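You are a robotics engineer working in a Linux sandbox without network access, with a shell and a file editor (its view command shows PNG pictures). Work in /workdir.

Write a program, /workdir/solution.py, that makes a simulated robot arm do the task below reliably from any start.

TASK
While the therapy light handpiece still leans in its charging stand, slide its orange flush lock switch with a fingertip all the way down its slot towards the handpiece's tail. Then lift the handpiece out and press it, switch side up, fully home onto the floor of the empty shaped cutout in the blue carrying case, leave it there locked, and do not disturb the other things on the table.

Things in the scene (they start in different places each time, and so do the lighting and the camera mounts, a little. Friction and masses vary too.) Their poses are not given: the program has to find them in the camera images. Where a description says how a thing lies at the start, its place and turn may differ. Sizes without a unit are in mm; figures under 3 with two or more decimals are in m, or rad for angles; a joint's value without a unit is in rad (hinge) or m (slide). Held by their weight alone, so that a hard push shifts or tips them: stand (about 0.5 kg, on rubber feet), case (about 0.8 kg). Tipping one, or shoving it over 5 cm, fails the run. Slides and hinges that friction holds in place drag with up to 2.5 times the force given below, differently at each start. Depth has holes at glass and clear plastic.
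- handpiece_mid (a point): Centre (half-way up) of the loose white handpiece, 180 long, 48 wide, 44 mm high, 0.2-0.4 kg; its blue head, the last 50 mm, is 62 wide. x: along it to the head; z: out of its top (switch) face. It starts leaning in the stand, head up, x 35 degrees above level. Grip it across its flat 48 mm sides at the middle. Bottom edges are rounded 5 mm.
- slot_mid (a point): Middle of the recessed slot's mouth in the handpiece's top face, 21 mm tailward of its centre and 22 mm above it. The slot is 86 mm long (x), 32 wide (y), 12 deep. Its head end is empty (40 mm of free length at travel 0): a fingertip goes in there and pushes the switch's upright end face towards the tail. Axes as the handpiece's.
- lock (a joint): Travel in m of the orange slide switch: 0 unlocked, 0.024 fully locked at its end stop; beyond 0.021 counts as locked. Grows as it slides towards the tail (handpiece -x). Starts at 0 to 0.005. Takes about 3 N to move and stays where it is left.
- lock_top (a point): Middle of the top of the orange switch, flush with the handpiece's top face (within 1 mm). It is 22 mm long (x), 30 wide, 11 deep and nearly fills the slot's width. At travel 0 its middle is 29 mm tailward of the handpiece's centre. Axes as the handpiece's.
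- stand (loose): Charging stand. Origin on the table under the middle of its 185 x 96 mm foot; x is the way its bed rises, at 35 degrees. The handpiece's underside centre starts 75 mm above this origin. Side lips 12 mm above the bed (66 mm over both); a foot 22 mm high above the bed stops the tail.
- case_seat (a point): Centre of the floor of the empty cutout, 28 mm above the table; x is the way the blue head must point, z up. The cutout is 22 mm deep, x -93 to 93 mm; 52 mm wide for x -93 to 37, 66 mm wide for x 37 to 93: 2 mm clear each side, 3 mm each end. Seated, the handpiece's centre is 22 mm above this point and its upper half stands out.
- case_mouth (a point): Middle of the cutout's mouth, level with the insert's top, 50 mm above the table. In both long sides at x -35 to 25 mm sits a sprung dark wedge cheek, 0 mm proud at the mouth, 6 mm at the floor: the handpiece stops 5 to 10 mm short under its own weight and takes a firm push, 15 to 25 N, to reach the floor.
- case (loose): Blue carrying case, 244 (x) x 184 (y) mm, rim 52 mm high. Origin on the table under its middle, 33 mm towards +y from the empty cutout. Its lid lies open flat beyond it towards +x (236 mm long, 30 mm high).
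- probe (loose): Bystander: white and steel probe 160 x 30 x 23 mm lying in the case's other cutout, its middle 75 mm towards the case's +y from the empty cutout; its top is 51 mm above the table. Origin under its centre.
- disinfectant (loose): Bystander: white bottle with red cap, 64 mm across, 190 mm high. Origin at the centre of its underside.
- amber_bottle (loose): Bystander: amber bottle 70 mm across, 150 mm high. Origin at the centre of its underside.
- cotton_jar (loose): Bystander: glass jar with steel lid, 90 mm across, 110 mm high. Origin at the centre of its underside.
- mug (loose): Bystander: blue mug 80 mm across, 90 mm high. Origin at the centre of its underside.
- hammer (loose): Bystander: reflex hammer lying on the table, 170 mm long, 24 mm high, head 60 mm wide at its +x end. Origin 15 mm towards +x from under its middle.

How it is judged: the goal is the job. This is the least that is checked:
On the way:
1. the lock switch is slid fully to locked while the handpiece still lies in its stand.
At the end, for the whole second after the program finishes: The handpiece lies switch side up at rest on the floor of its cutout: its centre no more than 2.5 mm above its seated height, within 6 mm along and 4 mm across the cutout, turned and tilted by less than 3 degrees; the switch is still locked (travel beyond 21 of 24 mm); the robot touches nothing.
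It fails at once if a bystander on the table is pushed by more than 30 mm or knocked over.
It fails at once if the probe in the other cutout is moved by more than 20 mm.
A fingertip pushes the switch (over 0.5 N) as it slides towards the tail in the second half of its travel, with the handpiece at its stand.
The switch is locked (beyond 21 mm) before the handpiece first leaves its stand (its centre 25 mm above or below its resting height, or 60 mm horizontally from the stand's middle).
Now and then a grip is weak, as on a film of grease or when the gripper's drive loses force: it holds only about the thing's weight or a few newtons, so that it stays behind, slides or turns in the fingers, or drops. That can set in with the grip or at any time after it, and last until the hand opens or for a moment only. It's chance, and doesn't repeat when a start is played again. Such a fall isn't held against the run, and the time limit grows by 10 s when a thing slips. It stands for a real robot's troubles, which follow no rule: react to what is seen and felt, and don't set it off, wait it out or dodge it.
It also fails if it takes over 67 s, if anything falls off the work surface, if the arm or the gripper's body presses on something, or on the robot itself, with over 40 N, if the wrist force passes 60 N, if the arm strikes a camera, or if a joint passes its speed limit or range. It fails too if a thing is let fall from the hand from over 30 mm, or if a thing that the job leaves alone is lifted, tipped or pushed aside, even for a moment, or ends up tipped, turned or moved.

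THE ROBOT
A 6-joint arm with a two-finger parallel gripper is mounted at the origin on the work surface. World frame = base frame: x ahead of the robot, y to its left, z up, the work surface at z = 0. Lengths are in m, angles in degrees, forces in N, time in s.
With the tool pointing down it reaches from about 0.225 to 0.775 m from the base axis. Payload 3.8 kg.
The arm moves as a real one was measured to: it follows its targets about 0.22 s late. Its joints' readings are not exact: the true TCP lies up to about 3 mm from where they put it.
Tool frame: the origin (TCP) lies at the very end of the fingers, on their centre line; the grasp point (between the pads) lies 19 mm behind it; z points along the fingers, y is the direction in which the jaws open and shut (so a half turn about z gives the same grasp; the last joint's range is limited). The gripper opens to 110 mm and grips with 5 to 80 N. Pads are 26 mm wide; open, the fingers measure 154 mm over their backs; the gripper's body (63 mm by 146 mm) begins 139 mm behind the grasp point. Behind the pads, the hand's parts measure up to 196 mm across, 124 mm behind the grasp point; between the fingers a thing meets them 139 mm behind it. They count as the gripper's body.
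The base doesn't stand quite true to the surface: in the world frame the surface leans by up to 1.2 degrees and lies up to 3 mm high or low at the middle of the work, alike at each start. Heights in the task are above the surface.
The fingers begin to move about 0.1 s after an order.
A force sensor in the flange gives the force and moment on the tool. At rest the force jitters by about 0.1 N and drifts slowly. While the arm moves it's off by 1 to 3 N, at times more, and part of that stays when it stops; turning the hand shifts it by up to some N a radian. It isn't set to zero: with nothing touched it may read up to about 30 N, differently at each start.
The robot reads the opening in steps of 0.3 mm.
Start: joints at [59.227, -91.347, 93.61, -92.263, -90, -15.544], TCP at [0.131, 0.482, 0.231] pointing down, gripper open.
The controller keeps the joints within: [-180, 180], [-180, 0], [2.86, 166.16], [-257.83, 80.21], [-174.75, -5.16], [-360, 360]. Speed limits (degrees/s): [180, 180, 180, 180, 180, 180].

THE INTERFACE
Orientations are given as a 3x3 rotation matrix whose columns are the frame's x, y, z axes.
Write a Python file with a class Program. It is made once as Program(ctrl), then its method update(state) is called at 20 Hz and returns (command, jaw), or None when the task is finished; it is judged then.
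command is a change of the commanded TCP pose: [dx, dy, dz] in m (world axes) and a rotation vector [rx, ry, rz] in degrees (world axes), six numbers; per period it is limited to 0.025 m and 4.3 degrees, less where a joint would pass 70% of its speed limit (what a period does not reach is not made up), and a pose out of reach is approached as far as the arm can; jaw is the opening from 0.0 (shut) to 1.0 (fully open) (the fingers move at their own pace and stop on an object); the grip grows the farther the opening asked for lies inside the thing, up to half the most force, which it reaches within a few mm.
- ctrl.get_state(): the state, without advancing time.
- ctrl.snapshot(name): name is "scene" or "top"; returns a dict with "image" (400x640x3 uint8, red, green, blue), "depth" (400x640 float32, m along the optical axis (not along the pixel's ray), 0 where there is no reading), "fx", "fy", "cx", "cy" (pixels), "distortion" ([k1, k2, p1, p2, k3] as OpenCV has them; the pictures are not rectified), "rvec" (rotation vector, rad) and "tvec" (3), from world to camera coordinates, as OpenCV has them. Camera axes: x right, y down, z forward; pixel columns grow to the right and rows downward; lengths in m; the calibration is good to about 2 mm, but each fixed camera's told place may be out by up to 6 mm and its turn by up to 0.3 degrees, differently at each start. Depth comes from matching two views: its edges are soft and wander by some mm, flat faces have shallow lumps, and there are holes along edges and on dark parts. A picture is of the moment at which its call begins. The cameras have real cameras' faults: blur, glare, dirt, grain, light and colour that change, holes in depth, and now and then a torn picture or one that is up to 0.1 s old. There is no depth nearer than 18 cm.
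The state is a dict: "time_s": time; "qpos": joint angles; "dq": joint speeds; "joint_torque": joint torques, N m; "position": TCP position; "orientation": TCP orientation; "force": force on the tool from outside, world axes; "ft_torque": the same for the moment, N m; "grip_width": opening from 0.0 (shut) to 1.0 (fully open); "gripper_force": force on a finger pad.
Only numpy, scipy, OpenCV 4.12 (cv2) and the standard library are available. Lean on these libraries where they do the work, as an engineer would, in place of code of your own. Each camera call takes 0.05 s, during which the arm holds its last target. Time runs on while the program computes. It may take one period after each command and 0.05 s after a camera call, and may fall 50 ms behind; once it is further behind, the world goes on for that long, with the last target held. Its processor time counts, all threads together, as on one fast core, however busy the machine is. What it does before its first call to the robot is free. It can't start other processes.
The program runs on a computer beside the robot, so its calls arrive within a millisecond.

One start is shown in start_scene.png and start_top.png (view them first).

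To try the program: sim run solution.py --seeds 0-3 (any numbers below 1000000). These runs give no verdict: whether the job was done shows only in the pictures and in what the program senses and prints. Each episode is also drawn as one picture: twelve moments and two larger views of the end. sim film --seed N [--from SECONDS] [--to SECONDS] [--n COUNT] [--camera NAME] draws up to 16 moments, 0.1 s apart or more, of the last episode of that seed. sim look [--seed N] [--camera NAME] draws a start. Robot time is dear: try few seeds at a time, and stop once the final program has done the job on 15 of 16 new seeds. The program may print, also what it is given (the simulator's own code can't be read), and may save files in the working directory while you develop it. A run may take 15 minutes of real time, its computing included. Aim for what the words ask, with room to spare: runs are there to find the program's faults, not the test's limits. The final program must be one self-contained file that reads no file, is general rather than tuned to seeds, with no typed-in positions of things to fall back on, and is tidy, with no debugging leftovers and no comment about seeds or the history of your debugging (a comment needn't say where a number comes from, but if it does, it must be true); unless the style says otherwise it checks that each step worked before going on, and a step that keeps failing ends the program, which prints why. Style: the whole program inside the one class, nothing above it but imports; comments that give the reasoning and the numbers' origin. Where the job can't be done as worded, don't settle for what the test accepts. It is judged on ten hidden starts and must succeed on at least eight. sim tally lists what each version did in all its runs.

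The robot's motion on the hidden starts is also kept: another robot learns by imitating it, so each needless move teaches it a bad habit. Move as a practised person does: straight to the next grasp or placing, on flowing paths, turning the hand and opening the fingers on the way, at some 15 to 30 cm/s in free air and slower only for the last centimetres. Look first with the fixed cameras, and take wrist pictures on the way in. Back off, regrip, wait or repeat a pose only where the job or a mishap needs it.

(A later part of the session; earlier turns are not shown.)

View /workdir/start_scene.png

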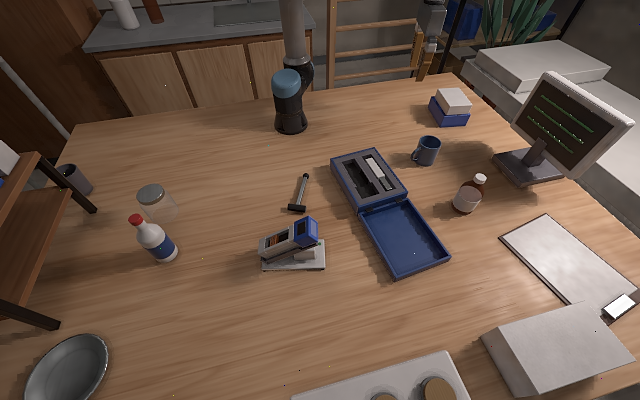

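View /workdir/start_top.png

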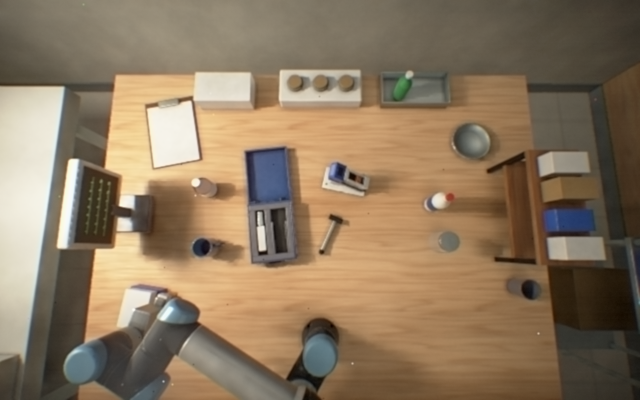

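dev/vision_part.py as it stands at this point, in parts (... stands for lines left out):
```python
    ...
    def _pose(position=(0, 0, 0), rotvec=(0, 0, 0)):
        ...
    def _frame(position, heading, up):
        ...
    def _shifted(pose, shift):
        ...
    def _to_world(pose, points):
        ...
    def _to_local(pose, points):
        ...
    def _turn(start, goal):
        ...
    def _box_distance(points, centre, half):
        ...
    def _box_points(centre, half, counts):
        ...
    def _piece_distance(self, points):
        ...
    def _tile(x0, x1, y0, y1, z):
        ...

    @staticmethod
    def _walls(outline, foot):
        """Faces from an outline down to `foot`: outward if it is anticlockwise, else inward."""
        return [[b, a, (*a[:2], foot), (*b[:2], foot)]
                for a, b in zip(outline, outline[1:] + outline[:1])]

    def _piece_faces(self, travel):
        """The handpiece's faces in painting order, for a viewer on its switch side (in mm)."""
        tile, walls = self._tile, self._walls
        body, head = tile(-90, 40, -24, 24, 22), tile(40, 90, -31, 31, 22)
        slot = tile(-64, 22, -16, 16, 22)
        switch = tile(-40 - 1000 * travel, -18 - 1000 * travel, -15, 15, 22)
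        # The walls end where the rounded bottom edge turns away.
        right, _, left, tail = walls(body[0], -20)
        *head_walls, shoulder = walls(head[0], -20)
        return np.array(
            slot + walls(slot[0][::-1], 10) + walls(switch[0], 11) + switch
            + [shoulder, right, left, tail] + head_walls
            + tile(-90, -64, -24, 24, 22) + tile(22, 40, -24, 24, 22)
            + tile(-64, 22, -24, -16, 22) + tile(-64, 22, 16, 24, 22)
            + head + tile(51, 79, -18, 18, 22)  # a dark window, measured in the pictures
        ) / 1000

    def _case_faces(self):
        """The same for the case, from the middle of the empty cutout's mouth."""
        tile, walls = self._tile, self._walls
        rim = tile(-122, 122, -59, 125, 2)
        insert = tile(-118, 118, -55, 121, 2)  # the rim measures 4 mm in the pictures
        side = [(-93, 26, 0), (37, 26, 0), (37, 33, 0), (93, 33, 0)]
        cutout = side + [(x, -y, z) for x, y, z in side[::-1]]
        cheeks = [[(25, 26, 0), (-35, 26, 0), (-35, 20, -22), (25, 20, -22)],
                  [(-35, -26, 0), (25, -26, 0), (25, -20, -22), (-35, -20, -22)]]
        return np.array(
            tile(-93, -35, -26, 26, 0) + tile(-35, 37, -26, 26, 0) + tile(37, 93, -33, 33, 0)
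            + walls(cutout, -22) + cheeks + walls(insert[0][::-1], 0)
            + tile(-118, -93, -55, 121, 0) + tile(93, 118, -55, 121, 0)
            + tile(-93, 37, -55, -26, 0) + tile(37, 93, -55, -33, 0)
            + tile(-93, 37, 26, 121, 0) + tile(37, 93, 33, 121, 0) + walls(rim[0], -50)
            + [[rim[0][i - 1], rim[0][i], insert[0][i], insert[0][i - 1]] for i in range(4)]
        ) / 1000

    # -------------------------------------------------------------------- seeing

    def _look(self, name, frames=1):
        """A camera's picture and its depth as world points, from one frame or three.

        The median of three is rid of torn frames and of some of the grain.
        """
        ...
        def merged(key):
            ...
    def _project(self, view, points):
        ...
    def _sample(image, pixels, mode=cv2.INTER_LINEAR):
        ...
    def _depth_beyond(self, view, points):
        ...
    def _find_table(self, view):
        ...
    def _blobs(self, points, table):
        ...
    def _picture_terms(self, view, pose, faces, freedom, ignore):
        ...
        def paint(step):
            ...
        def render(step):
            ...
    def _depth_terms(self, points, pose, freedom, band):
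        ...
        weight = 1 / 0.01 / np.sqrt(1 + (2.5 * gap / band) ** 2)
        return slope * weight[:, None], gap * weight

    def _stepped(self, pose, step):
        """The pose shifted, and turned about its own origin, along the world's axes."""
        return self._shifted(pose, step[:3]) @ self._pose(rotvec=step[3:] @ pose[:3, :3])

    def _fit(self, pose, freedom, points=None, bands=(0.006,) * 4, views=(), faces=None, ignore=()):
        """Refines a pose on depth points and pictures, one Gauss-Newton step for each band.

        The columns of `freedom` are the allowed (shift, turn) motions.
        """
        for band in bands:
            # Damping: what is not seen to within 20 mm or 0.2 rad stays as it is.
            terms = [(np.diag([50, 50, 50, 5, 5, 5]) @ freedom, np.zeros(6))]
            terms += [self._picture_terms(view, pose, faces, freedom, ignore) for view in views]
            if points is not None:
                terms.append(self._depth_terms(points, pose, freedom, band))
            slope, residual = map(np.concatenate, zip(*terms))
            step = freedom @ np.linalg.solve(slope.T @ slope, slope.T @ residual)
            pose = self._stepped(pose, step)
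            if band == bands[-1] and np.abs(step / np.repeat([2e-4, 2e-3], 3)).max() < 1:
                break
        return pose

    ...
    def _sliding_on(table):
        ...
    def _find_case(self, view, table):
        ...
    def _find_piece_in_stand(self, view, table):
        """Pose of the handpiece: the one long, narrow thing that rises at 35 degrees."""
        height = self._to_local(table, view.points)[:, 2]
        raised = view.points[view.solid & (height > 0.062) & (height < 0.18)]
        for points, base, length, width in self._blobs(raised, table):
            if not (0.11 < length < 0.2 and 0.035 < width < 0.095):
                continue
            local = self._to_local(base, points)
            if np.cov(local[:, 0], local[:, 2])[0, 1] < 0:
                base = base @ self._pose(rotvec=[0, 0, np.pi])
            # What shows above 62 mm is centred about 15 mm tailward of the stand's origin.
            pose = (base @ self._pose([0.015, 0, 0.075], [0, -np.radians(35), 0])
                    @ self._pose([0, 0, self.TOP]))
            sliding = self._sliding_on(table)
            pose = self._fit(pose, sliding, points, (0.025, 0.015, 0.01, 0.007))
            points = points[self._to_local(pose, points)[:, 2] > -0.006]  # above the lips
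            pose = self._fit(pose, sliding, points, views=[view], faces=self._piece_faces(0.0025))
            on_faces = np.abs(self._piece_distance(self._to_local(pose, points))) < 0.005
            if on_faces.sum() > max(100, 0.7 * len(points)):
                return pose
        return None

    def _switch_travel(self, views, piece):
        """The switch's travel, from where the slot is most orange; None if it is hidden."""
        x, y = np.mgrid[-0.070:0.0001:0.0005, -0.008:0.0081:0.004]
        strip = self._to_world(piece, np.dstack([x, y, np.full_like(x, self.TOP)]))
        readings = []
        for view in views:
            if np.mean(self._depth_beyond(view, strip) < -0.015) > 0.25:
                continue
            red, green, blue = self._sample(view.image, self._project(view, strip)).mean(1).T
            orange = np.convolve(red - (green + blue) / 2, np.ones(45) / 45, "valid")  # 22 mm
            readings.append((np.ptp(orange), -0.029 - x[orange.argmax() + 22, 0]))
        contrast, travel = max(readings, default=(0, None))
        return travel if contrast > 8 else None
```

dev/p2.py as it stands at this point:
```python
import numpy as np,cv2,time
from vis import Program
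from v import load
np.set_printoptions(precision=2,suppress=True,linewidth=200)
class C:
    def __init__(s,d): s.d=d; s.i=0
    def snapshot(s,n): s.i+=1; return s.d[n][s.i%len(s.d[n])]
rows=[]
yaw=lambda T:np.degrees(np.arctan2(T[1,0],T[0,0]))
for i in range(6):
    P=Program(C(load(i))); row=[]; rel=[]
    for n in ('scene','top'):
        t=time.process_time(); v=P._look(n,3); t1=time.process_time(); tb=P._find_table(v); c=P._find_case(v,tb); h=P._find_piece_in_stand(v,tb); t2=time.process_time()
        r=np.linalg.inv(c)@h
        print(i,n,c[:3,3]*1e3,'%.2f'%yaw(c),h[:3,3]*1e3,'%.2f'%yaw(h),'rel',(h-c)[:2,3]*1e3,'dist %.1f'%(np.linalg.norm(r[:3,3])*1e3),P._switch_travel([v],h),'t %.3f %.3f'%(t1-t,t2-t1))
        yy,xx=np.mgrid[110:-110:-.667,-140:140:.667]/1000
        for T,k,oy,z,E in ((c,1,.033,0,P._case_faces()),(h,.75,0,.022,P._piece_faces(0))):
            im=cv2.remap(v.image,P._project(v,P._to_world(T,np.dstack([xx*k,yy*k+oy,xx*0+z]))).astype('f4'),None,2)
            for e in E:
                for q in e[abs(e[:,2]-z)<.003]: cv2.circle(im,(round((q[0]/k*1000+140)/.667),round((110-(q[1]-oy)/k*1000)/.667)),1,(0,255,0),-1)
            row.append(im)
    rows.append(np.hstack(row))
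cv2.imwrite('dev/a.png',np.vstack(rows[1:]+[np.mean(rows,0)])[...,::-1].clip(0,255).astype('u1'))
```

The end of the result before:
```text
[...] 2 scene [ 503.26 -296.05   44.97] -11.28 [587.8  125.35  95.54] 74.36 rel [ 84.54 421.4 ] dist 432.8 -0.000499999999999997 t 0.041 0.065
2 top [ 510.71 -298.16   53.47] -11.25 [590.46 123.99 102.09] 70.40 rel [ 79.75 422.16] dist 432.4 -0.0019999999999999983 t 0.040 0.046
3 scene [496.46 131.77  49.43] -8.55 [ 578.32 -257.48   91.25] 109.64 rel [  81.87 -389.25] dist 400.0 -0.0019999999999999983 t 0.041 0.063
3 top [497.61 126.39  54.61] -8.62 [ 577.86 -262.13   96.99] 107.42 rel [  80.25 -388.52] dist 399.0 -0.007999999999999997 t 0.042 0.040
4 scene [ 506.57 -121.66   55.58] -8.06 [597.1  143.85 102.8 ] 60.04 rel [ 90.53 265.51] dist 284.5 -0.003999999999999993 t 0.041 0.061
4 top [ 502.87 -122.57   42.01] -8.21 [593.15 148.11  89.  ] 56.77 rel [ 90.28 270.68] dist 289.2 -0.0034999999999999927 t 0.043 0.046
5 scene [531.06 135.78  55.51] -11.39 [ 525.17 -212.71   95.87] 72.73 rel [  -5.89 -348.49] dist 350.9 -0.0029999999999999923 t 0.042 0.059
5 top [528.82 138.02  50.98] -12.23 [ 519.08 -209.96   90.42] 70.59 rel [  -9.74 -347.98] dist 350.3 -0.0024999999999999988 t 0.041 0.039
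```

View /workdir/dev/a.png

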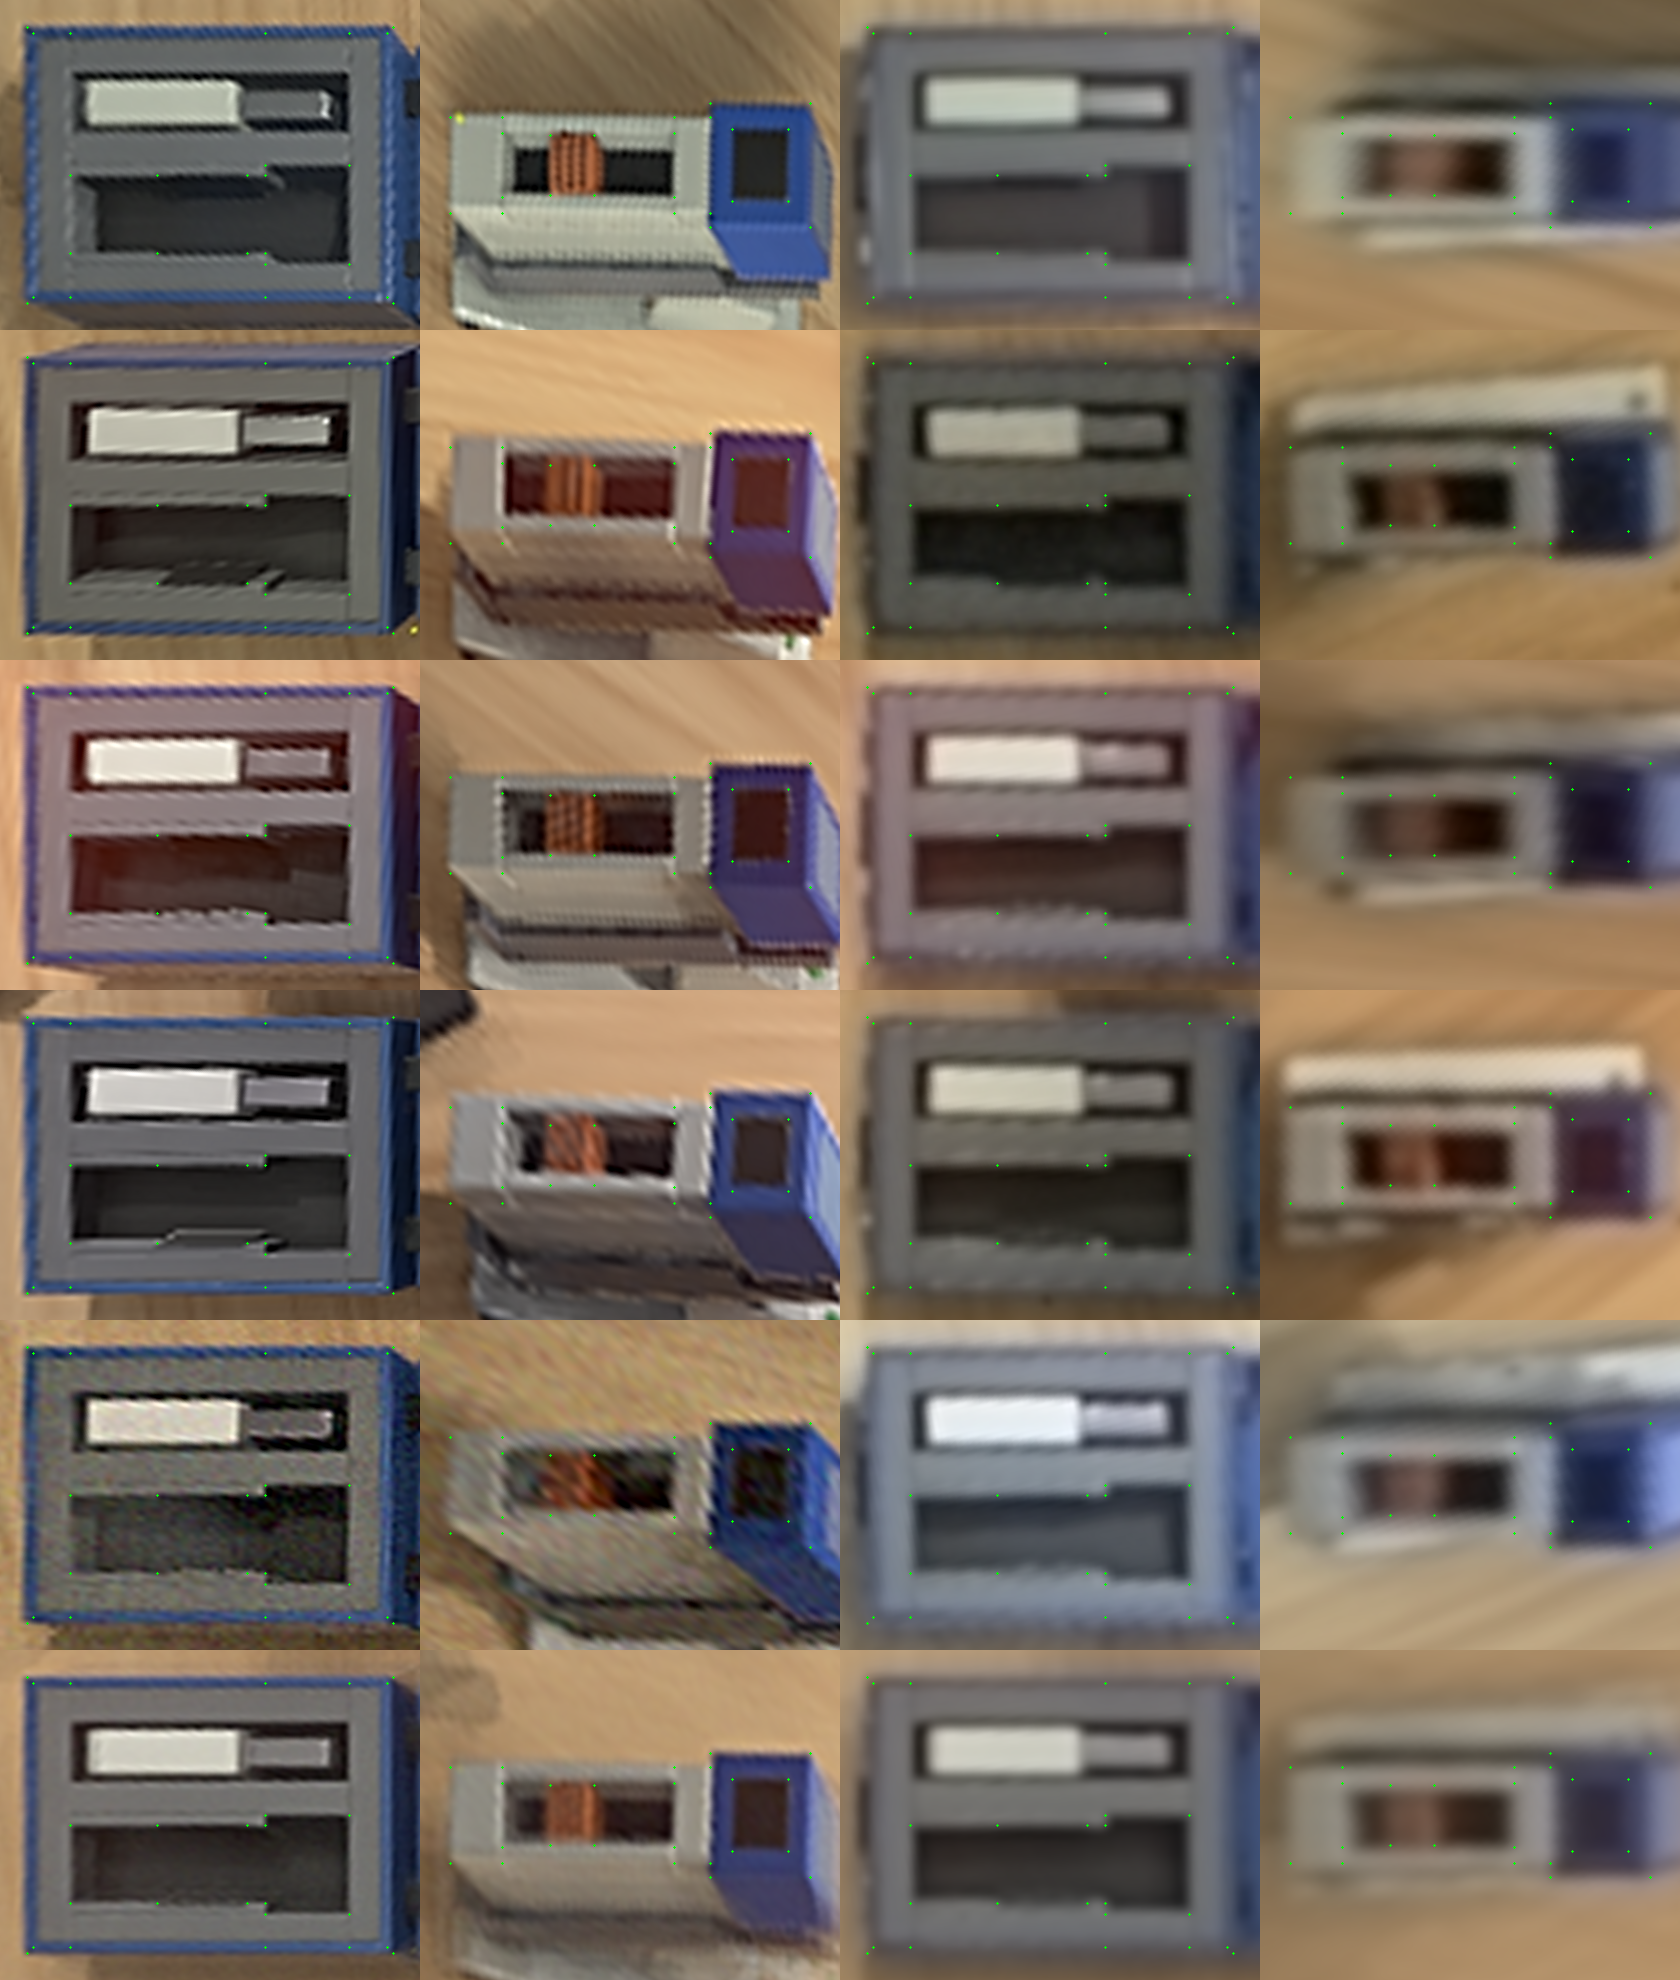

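```bash
cd /workdir; python3 - <<'E'
s=open('dev/vision_part.py').read()
s=s.replace('def _piece_faces(self, travel):','def _piece_faces(self, travel, foot):')
s=s.replace('''        # The walls end where the rounded bottom edge turns away.
''','').replace("walls(body[0], -20)","walls(body[0], foot)").replace("walls(head[0], -20)","walls(head[0], foot)")
s=s.replace('''for a viewer on its switch side (in mm)."""''','''for a viewer on its switch side.

        The switch's `travel`, and the `foot` down to which the sides show, are in mm.
        """''').replace("1000 * travel","travel")
s=s.replace('''    def _case_faces(self):''','''    def _stand_faces(self):
        """The stand's bed and lips as one slab, in the handpiece's frame."""
        lips = self._tile(-96, 85, -33, 33, -10)
        return np.array(self._walls(lips[0], -30) + lips) / 1000

    def _case_faces(self):''')
s=s.replace("            pose = self._fit(pose, sliding, points, views=[view], faces=self._piece_faces(0.0025))","""            faces = np.vstack([self._stand_faces(), self._piece_faces(2.5, -10)])
            pose = self._fit(pose, sliding, points, views=[view], faces=faces)""")
s=s.replace("(0.006,) * 4","(0.006,) * 6")
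s=s.replace('''        strip = self._to_world(piece, np.dstack([x, y, np.full_like(x, self.TOP)]))''','''        # The switch's end face shows too, so its outline is centred some way below its top.
        strip = self._to_world(piece, np.dstack([x, y, np.full_like(x, self.TOP - 0.004)]))''')
open('dev/vision_part.py','w').write(s)
E
cat dev/head0.py dev/vision_part.py > dev/vis.py; sed -i 's/_piece_faces(0)/_piece_faces(0,0)/' dev/p2.py; OMP_NUM_THREADS=1 python3 dev/p2.py
```

View /workdir/dev/a.png

```text
0 scene [ 534.96 -161.02   57.68] 5.60 [539.78 131.16 104.56] 89.15 rel [  4.83 292.18] dist 296.0 0.0035000000000000066 t 0.074 0.102
0 top [ 541.18 -159.08   53.21] 5.41 [542.49 133.77  99.3 ] 89.17 rel [  1.31 292.84] dist 296.5 None t 0.042 0.049
1 scene [573.76 194.57  53.58] -2.34 [ 579.83 -264.59   91.24] 119.52 rel [   6.08 -459.16] dist 460.7 0.0005000000000000039 t 0.042 0.084
1 top [567.09 203.6   53.02] -2.41 [ 573.6  -257.81   89.54] 119.73 rel [   6.51 -461.41] dist 462.9 -0.003999999999999993 t 0.040 0.062
2 scene [ 503.09 -296.01   44.96] -11.29 [584.65 126.7   95.49] 72.04 rel [ 81.56 422.71] dist 433.5 0.0025000000000000057 t 0.042 0.087
2 top [ 510.71 -298.16   53.47] -11.25 [592.5  123.88 102.13] 71.52 rel [ 81.78 422.05] dist 432.6 0.0005000000000000039 t 0.043 0.062
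3 scene [496.3  131.76  49.43] -8.55 [ 577.59 -257.59   91.24] 108.85 rel [  81.29 -389.35] dist 399.9 0.0010000000000000044 t 0.044 0.084
3 top [497.61 126.39  54.61] -8.62 [ 578.67 -262.04   97.  ] 107.70 rel [  81.06 -388.43] dist 399.1 -0.0029999999999999923 t 0.043 0.054
4 scene [ 505.91 -121.57   55.57] -8.00 [593.67 146.14 102.76] 57.88 rel [ 87.76 267.71] dist 285.7 -0.000499999999999997 t 0.042 0.095
4 top [ 502.87 -122.57   42.01] -8.21 [595.63 146.64  89.03] 56.70 rel [ 92.76 269.21] dist 288.6 -0.0014999999999999979 t 0.042 0.056
5 scene [530.6 135.8  55.5] -11.39 [ 523.36 -212.41   95.84] 71.24 rel [  -7.23 -348.21] dist 350.6 0.0020000000000000052 t 0.043 0.087
5 top [528.82 138.02  50.98] -12.23 [ 519.85 -210.5    90.43] 71.01 rel [  -8.97 -348.52] dist 350.9 0.0010000000000000044 t 0.042 0.037
```

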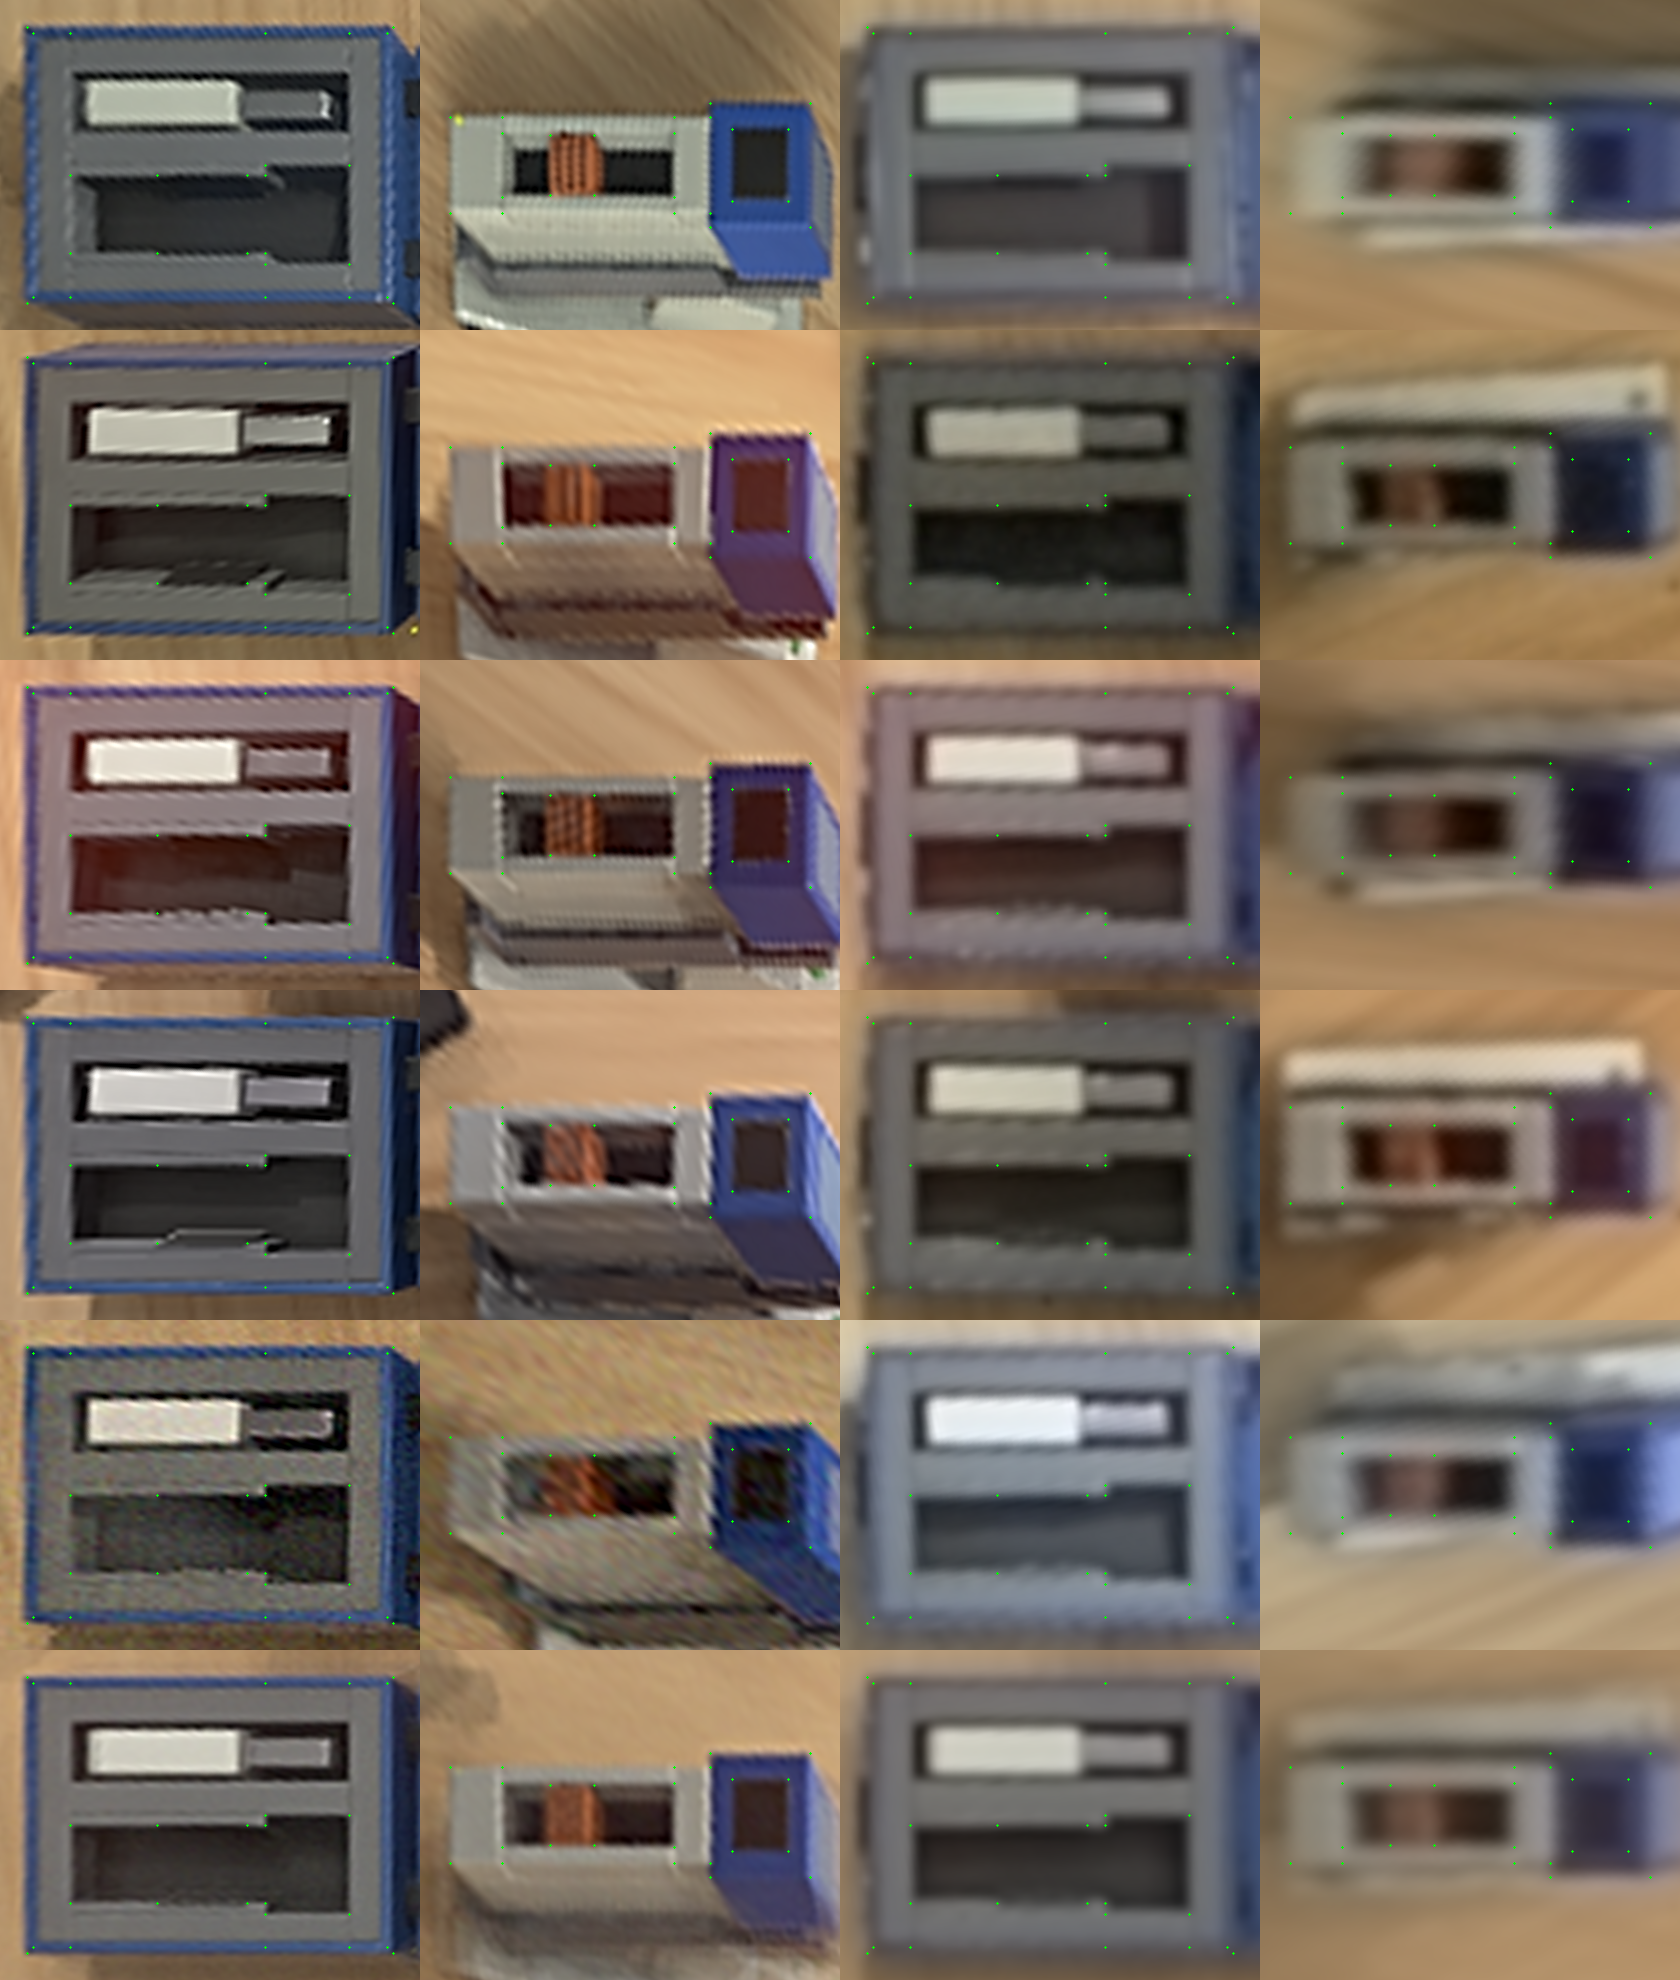

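```bash
cd /workdir; cat > dev/head.py <<'E'
from collections import deque
from itertools import product
from types import SimpleNamespace

import cv2
import numpy as np
from scipy.interpolate import BPoly
from scipy.linalg import block_diag
from scipy.ndimage import binary_dilation
from scipy.spatial import cKDTree
from scipy.spatial.transform import Rotation


class Program:
    PERIOD = 0.05
    TOP = 0.022
    BODY = (0, 0, 0), (0.090, 0.024, 0.022)
    HEAD = (0.065, 0, 0), (0.025, 0.031, 0.022)
    SLOT = (-0.021, 0, 0.022), (0.043, 0.016, 0.012)
    GAMMA = 2.2
    BLUR = {"scene": 0.5, "top": 1.1}
    GRIP = (0, 0, 0.004)
    JAW_OPEN = 72 / 110
    JAW_GRIP = 30 / 110

    class Failure(Exception):
        """A step cannot be done; the message says why."""

    def __init__(self, ctrl):
        cv2.setNumThreads(1)
        self.ctrl = ctrl
        self.rays, self.camera_fix = {}, {}
        self.forces = deque(maxlen=12)
        self.jaw = 1.0
        self.target = None
        self.piece_points = np.vstack([self._box_points(*self.BODY, (10, 3, 2)),
                                       self._box_points(*self.HEAD, (3, 4, 2))])
        self.hand_points = np.vstack([
            self._box_points((0, 0, -0.025), (0.013, 0.050, 0.025), (2, 5, 3)),
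            self._box_points((0, 0, -0.100), (0.013, 0.078, 0.025), (2, 7, 3)),
            self._box_points((0, 0, -0.185), (0.032, 0.085, 0.042), (3, 7, 3))])
        self.steps = self._job()

    def update(self, state):
        self.state = state
        self.tcp = np.vstack([np.c_[state["orientation"], state["position"]], [0, 0, 0, 1]])
        self.forces.append(np.array(state["force"]))
        if self.target is None:
            self.target = self.tcp
        try:
            goal = next(self.steps)
        except StopIteration:
            return None
        except self.Failure as reason:
            print(f"Stopped: {reason}")
            return None
        command = np.r_[(goal - self.target)[:3, 3], np.degrees(self._turn(self.target, goal))]
        self.target = goal
        return command, self.jaw

    def mark(self,*a): pass

    def _job(self):
        piece = self._survey()
        self.piece0=piece
        x, y, z = piece[:3, :3].T
        self.jaw = 0.0
        yield from self._travel(self._hand_at(piece, (0.001, 0, 0.026)), leave=0, arrive=0.05 * z, end_speed=0.03)
        self.mark('down')
        for _ in range(40):
            yield self._shifted(self.target, -z * 0.02 * self.PERIOD)
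            if (self.forces[-1] - self.forces[-4]) @ z > 2.5: break
        floor = self._to_local(piece, self.tcp[:3, 3]); self.mark('floor',floor*1e3)
        zero=self.forces[-4]
        yield self._hand_at(piece, (0.001,0,floor[2]+.003))
        for i in range(120):
            at=self._to_local(piece, self.target[:3, 3])[0]
            yield self._shifted(self.target, -x * (0.025 if at>-.023 else .01) * self.PERIOD)
            if i>6 and (self.forces[-1] - zero) @ x > 9.5 or at<-.042: break
        stop = self._to_local(piece, self.tcp[:3, 3]); self.mark('stop',stop*1e3)
        shift=(stop[0]+.029)*x+(floor[2]-.01)*z
        piece=self._shifted(piece,shift); self._shift_world(shift)
        yield self._hand_at(piece,(-.028,0,.013))
        yield from self._glide([self._to_world(piece,(-.025,0,.03))],self._hand_at(piece,(0,0,.032)))
        self.mark('open'); self.jaw=self.JAW_OPEN
        yield from self._hold(.15)
        yield from self._glide([],self._hand_at(piece,self.GRIP))
        yield from self._hold(.15)
        self.mark('close')
        for w in np.r_[60:40:-2,30]:
            self.jaw=w/110; yield self.target
        yield from self._hold(.3)
        self.mark('carry')
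        held=np.linalg.inv(self.target)@piece
        up=self.mouth[:3,2]
        hover=self.mouth@self._pose([0,0,.022+.012])
        yield from self._travel(hover@np.linalg.inv(held),leave=.025*(z+up),arrive=.04*up,held=held)
        yield from self._hold(.35)
        self.mark('look')
        view=self._look('scene')
        guess=self.tcp@held
        seen=self._refit_piece([view],guess,-20)
        d=np.linalg.inv(guess)@seen; self.mark('seen',d[:3,3]*1e3,np.degrees(self._turn(np.eye(4),d)))
        self._look('top')
        self._shift_world((guess-seen)[:3,3])
        yield from self._glide([],self.mouth@self._pose([0,0,.026])@np.linalg.inv(held),end_speed=.02)
        self.mark('insert'); zero=self.forces[-1]
        for i in range(120):
            f=(self.forces[-1]-zero)@up
            if f>33: break
            yield self._shifted(self.target,-up*(.02 if f<4 else .008)*self.PERIOD)
        self.mark('home',self._to_local(self.mouth,(self.tcp@held)[:3,3])*1e3)
        yield self._shifted(self.target,up*.0015)
        self.jaw=self.JAW_OPEN
        yield from self._hold(.2)
        yield from self._glide([],self._shifted(self.target,up*.07))
        yield from self._hold(.2)
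        view=self._look('scene');self._look('top')
        seen=self._refit_piece([view],self.mouth,0)
        d=np.linalg.inv(self.mouth)@seen; self.mark('final',d[:3,3]*1e3,np.degrees(self._turn(np.eye(4),d)),self._switch_travel([view],seen))

E
cat > dev/motion_part.py <<'E'
    # -------------------------------------------------------------------- moving

    def _hand_at(self, piece, point):
        """TCP pose at a point of the handpiece, square to its top and with the jaws across it.

        Of the two such poses, half a turn apart, this is the one nearer the present pose.
        """
        pose = piece @ self._pose(point, [np.pi, 0, 0])
        if pose[:3, 1] @ self.target[:3, 1] < 0:
            pose = pose @ self._pose(rotvec=[0, 0, np.pi])
        return pose

    def _hold(self, seconds):
        for _ in range(round(seconds / self.PERIOD)):
            yield self.target

    def _curve(self, via, goal, count):
        """Bezier curve to a pose: points, distances along it, and turns from the present pose.

        The hand turns only once it is 20 mm clear of either end.
        """
        knots = np.array([self.target[:3, 3], *via, goal[:3, 3]])
        points = BPoly(knots[:, None], [0, 1])(np.linspace(0, 1, count))
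        along = np.r_[0, np.cumsum(np.linalg.norm(np.diff(points, axis=0), axis=1) + 1e-7)]
        clear = min(0.02, along[-1] / 10)
        share = np.clip((along - clear) / (along[-1] - 2 * clear), 0, 1)
        return points, along, np.outer(share ** 2 * (3 - 2 * share), self._turn(self.target, goal))

    def _glide(self, via, goal, end_speed=0.0):
        """Follows a curve at up to 0.3 m/s, 0.6 m/s^2 and 75 of the 86 degrees/s allowed."""
        start = self.target
        points, along, turns = self._curve(via, goal, 200)
        turn_per_m = np.gradient(np.linalg.norm(turns, axis=1), along)
        speed = np.minimum(0.3, np.radians(75) / np.maximum(turn_per_m, 1e-6))
        speed[0], speed[-1] = 0, end_speed
        speed = np.sqrt(np.min(speed ** 2 + 2 * 0.6 * np.abs(along - along[:, None]), axis=1))
        times = np.r_[0, np.cumsum(2 * np.diff(along) / (speed[1:] + speed[:-1]))]
        steps = np.c_[points - points[0], turns]
        for time in np.linspace(0, times[-1], int(times[-1] / self.PERIOD) + 2)[1:]:
            yield self._stepped(start, np.array([np.interp(time, times, s) for s in steps.T]))

    def _travel(self, goal, leave, arrive, held=None, end_speed=0.0):
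        """Glides along the lowest arc that keeps the hand and its load 25 mm clear of things.

        It sets out along the vector `leave` and comes in against the vector `arrive`.
        """
        body = self.hand_points
        if held is not None:
            body = np.vstack([body, self._to_world(held, self.piece_points)])
        body = body @ self.target[:3, :3].T
        first, last = self.target[:3, 3] + leave, goal[:3, 3] + arrive
        best = -np.inf, None
        for lifts in sorted(product((0, 0.05, 0.1, 0.17, 0.25), repeat=2), key=np.linalg.norm):
            via = [first, first + [0, 0, lifts[0]], last + [0, 0, lifts[1]], last]
            points, along, turns = self._curve(via, goal, 24)
            swept = body @ Rotation.from_rotvec(-turns).as_matrix() + points[:, None]
            clearance = self.obstacles.query(swept, distance_upper_bound=0.025)[0].min(1)
            # The ends are close to things by their nature, so the margin grows from there.
            needed = np.minimum(0.025, 0.3 * np.minimum(along, along[-1] - along) - 0.003)
            spare = np.min(clearance - needed)
            if spare > best[0]:
                best = spare, via
            if spare > 0:
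                break
        yield from self._glide(best[1], goal, end_speed)

E
cat > dev/vision2_part.py <<'E'
    def _survey(self):
        """Finds the table, the case and the handpiece, and makes the cameras agree on them."""
        views = [self._look(name, 3) for name in ("scene", "top")]
        tables = [self._find_table(view) for view in views]
        mouths = list(map(self._find_case, views, tables))
        pieces = list(map(self._find_piece_in_stand, views, tables))
        # The cameras' told poses err independently, so each is moved onto the mean of the two.
        # Upright posts through the things that both see carry the table's lean as well.
        shared = [pair for pair in (mouths, pieces) if all(pose is not None for pose in pair)]
        if not shared or any(all(pose is None for pose in pair) for pair in (mouths, pieces)):
            return None
        posts = np.array([[pair[i][:3, 3] + side * table[:3, 2]
                           for pair in shared for side in (-0.2, 0.2)]
                          for i, table in enumerate(tables)])
        mean = posts.mean(0)
        for view, own in zip(views, posts):
            turn = np.zeros(3)
            if len(shared) == 2:
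                turn = Rotation.align_vectors(mean - mean.mean(0), own - own.mean(0))[0].as_rotvec()
            self.camera_fix[view.name] = self._pose(mean.mean(0), turn) @ self._pose(-own.mean(0))
        # The scene camera is much the sharper, so its findings go first.
        self.table, self.mouth, self.rest = (
            next(self.camera_fix[view.name] @ pose for view, pose in zip(views, pair)
                 if pose is not None) for pair in (tables, mouths, pieces))
        points = np.vstack([self._to_world(self.camera_fix[view.name], view.points[view.solid])
                            for view in views])
        points = points[self._to_local(self.table, points)[:, 2] > 0.012]
        points = points[~self._on_hand(points)
                        & (self._piece_distance(self._to_local(self.rest, points)) > 0.012)]
        # The handpiece hides the stand's bed, so that is filled in from its description.
        bed = self._box_points((0, 0, -0.022), (0.095, 0.033, 0), (28, 10, 1))
        self._set_obstacles(np.vstack([points, self._to_world(self.rest, bed)]))
        return self.rest

    def _set_obstacles(self, points):
        self.obstacles = cKDTree(points, balanced_tree=False)

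    def _shift_world(self, shift):
        """Moves all that the cameras tell, so that it agrees with the arm's own readings."""
        self.camera_fix = {name: self._shifted(fix, shift) for name, fix in self.camera_fix.items()}
        self.table, self.mouth, self.rest = (
            self._shifted(pose, shift) for pose in (self.table, self.mouth, self.rest))
        self._set_obstacles(self.obstacles.data + shift)

    def _on_hand(self, points):
        """Which points lie on the fingers or the gripper, give or take 8 mm."""
        x, y, z = self._to_local(self.tcp, points).T
        gap = 0.055 * self.state["grip_width"]
        fingers = (abs(x) < 0.021) & (z < 0.008) & (abs(abs(y) - gap - 0.02) < 0.028)
        return fingers | ((z < -0.07) & (np.hypot(x, y) < 0.11))

    def _refit_piece(self, views, guess, foot, freedom=np.eye(6)):
        """The locked handpiece's pose, from a guess good to about a centimetre."""
        points = np.vstack([view.points[view.solid] for view in views])
        points = points[np.abs(points - guess[:3, 3].astype(np.float32)).max(1) < 0.12]
        points = points[~self._on_hand(points)
                        & (self._to_local(guess, points)[:, 2] > (foot + 7) / 1000)]
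        pose = self._fit(guess, freedom, points, (0.015, 0.01, 0.007))
        gap = 0.055 * self.state["grip_width"]
        finger = np.array([(x, gap + y, z) for x in (-0.013, 0.013) for y, z in
                           ((0, 0), (0.004, 0), (0.035, -0.08), (0.04, -0.125), (0, -0.125))])
        fingers = [self._to_world(self.tcp, finger * [1, side, 1]) for side in (-1, 1)]
        return self._fit(pose, freedom, points, (0.006,) * 3, views[:1],
                         self._piece_faces(24, foot), fingers)

E
cat > dev/wrap.py <<'E'

import pickle as _pk, glob as _gl
np.set_printoptions(precision=2,suppress=True,linewidth=200)
_Base=Program
class _Ctl:
    def __init__(s,c,o): s.c=c; s.o=o; s.shots=[]
    def snapshot(s,n):
        r=s.c.snapshot(n); s.shots.append((n,s.o.state,r)); return r
    def get_state(s): return s.c.get_state()
class Program(_Base):
    def __init__(s,c):
        s.log=[]; s.marks=[]; s.last=None; super().__init__(_Ctl(c,s))
    def mark(s,*a): print('%.2f'%s.state['time_s'],*a); s.marks.append((s.state['time_s'],a))
    def update(s,st):
        try: r=super().update(st)
        except Exception:
            import traceback; print(traceback.format_exc()); r=None
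        g=s.steps; names=[]
        while g is not None and getattr(g,'gi_frame',None): names.append(g.gi_code.co_name); g=g.gi_yieldfrom
        s.log.append((st,s.target,s.jaw,getattr(s,'rest',None),getattr(s,'mouth',None),'>'.join(names[1:])))
        if r is None:
            k='%05d'%(int(abs([x for x in s.ctrl.shots if x[0]=='top'][0][2]['tvec'][0])*1e7)%100000)
            print('key',k,'end %.2f'%st['time_s']); _pk.dump((s.log,s.marks,s.ctrl.shots),open('/workdir/data/r%s.pkl'%k,'wb'))
        return r
E
cat > dev/mk.sh <<'E'
cd /workdir; python3 - <<'P'
v=open('dev/vision_part.py').read(); i=v.index('    # -------------------------------------------------------------------- seeing')
s=open('dev/head.py').read()+open('dev/motion_part.py').read()+v[i:]+open('dev/vision2_part.py').read()+v[:i]
open('solution.py','w').write(s.rstrip()+'\n')
P
cat solution.py dev/wrap.py > dev/run.py
E
cat > dev/tr.py <<'E'
import pickle,sys,numpy as np
np.set_printoptions(formatter={'float':lambda x:'%6.1f'%x},linewidth=220)
log,marks,shots=pickle.load(open('/workdir/data/r%s.pkl'%sys.argv[1],'rb'))
t0,t1=float(sys.argv[2]),float(sys.argv[3]); k=3 if sys.argv[4]=='s' else 4; step=int(sys.argv[5]) if len(sys.argv)>5 else 1
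L=[l for l in log if t0<=l[0]['time_s']<=t1]; T=L[0][k] if k==3 else L[-1][k]; R=T[:3,:3]; f0=L[0][0]['force']; m0=L[0][0]['ft_torque']; last=None
for l in L[::step]:
    s=l[0]; print('%.2f'%s['time_s'],(s['position']-T[:3,3])@R*1e3,(l[1][:3,3]-T[:3,3])@R*1e3,'F',(s['force']-f0)@R,'M',(s['ft_torque']-m0)@R*100,'%.0f %.1f %.0f'%(l[2]*110,s['grip_width']*110,s['gripper_force']),l[5] if l[5]!=last else ''); last=l[5]
E
sh dev/mk.sh; sim run dev/run.py --seeds 0
```

```text
seed 0: ran (16.05 s, 0.15 s of it while the program computed)
  peaks (forces smoothed over 0.04 s; joint_speed as a share of its limit): {'wrist_N': 38.93, 'joint_speed': 0.42}
  printed:
    2.85 down
    4.05 floor [ 0.96 -0.2   6.52]
    6.40 stop [-34.05  -0.09   9.5 ]
    6.95 open
    7.70 close
    8.55 carry
    10.90 look
    10.90 seen [ 1.76  0.1  -2.27] [-0.75  0.59  0.39]
    11.20 insert
    13.50 home [ 0.98 -0.6  -1.33]
    14.65 final [1.63 0.2  0.17] [-0.71 -0.05  0.07] 0.025500000000000005
    key 48429 end 14.65
seed 0 drawn, picture: /workdir/pics/film_8_0.png
1 run
```

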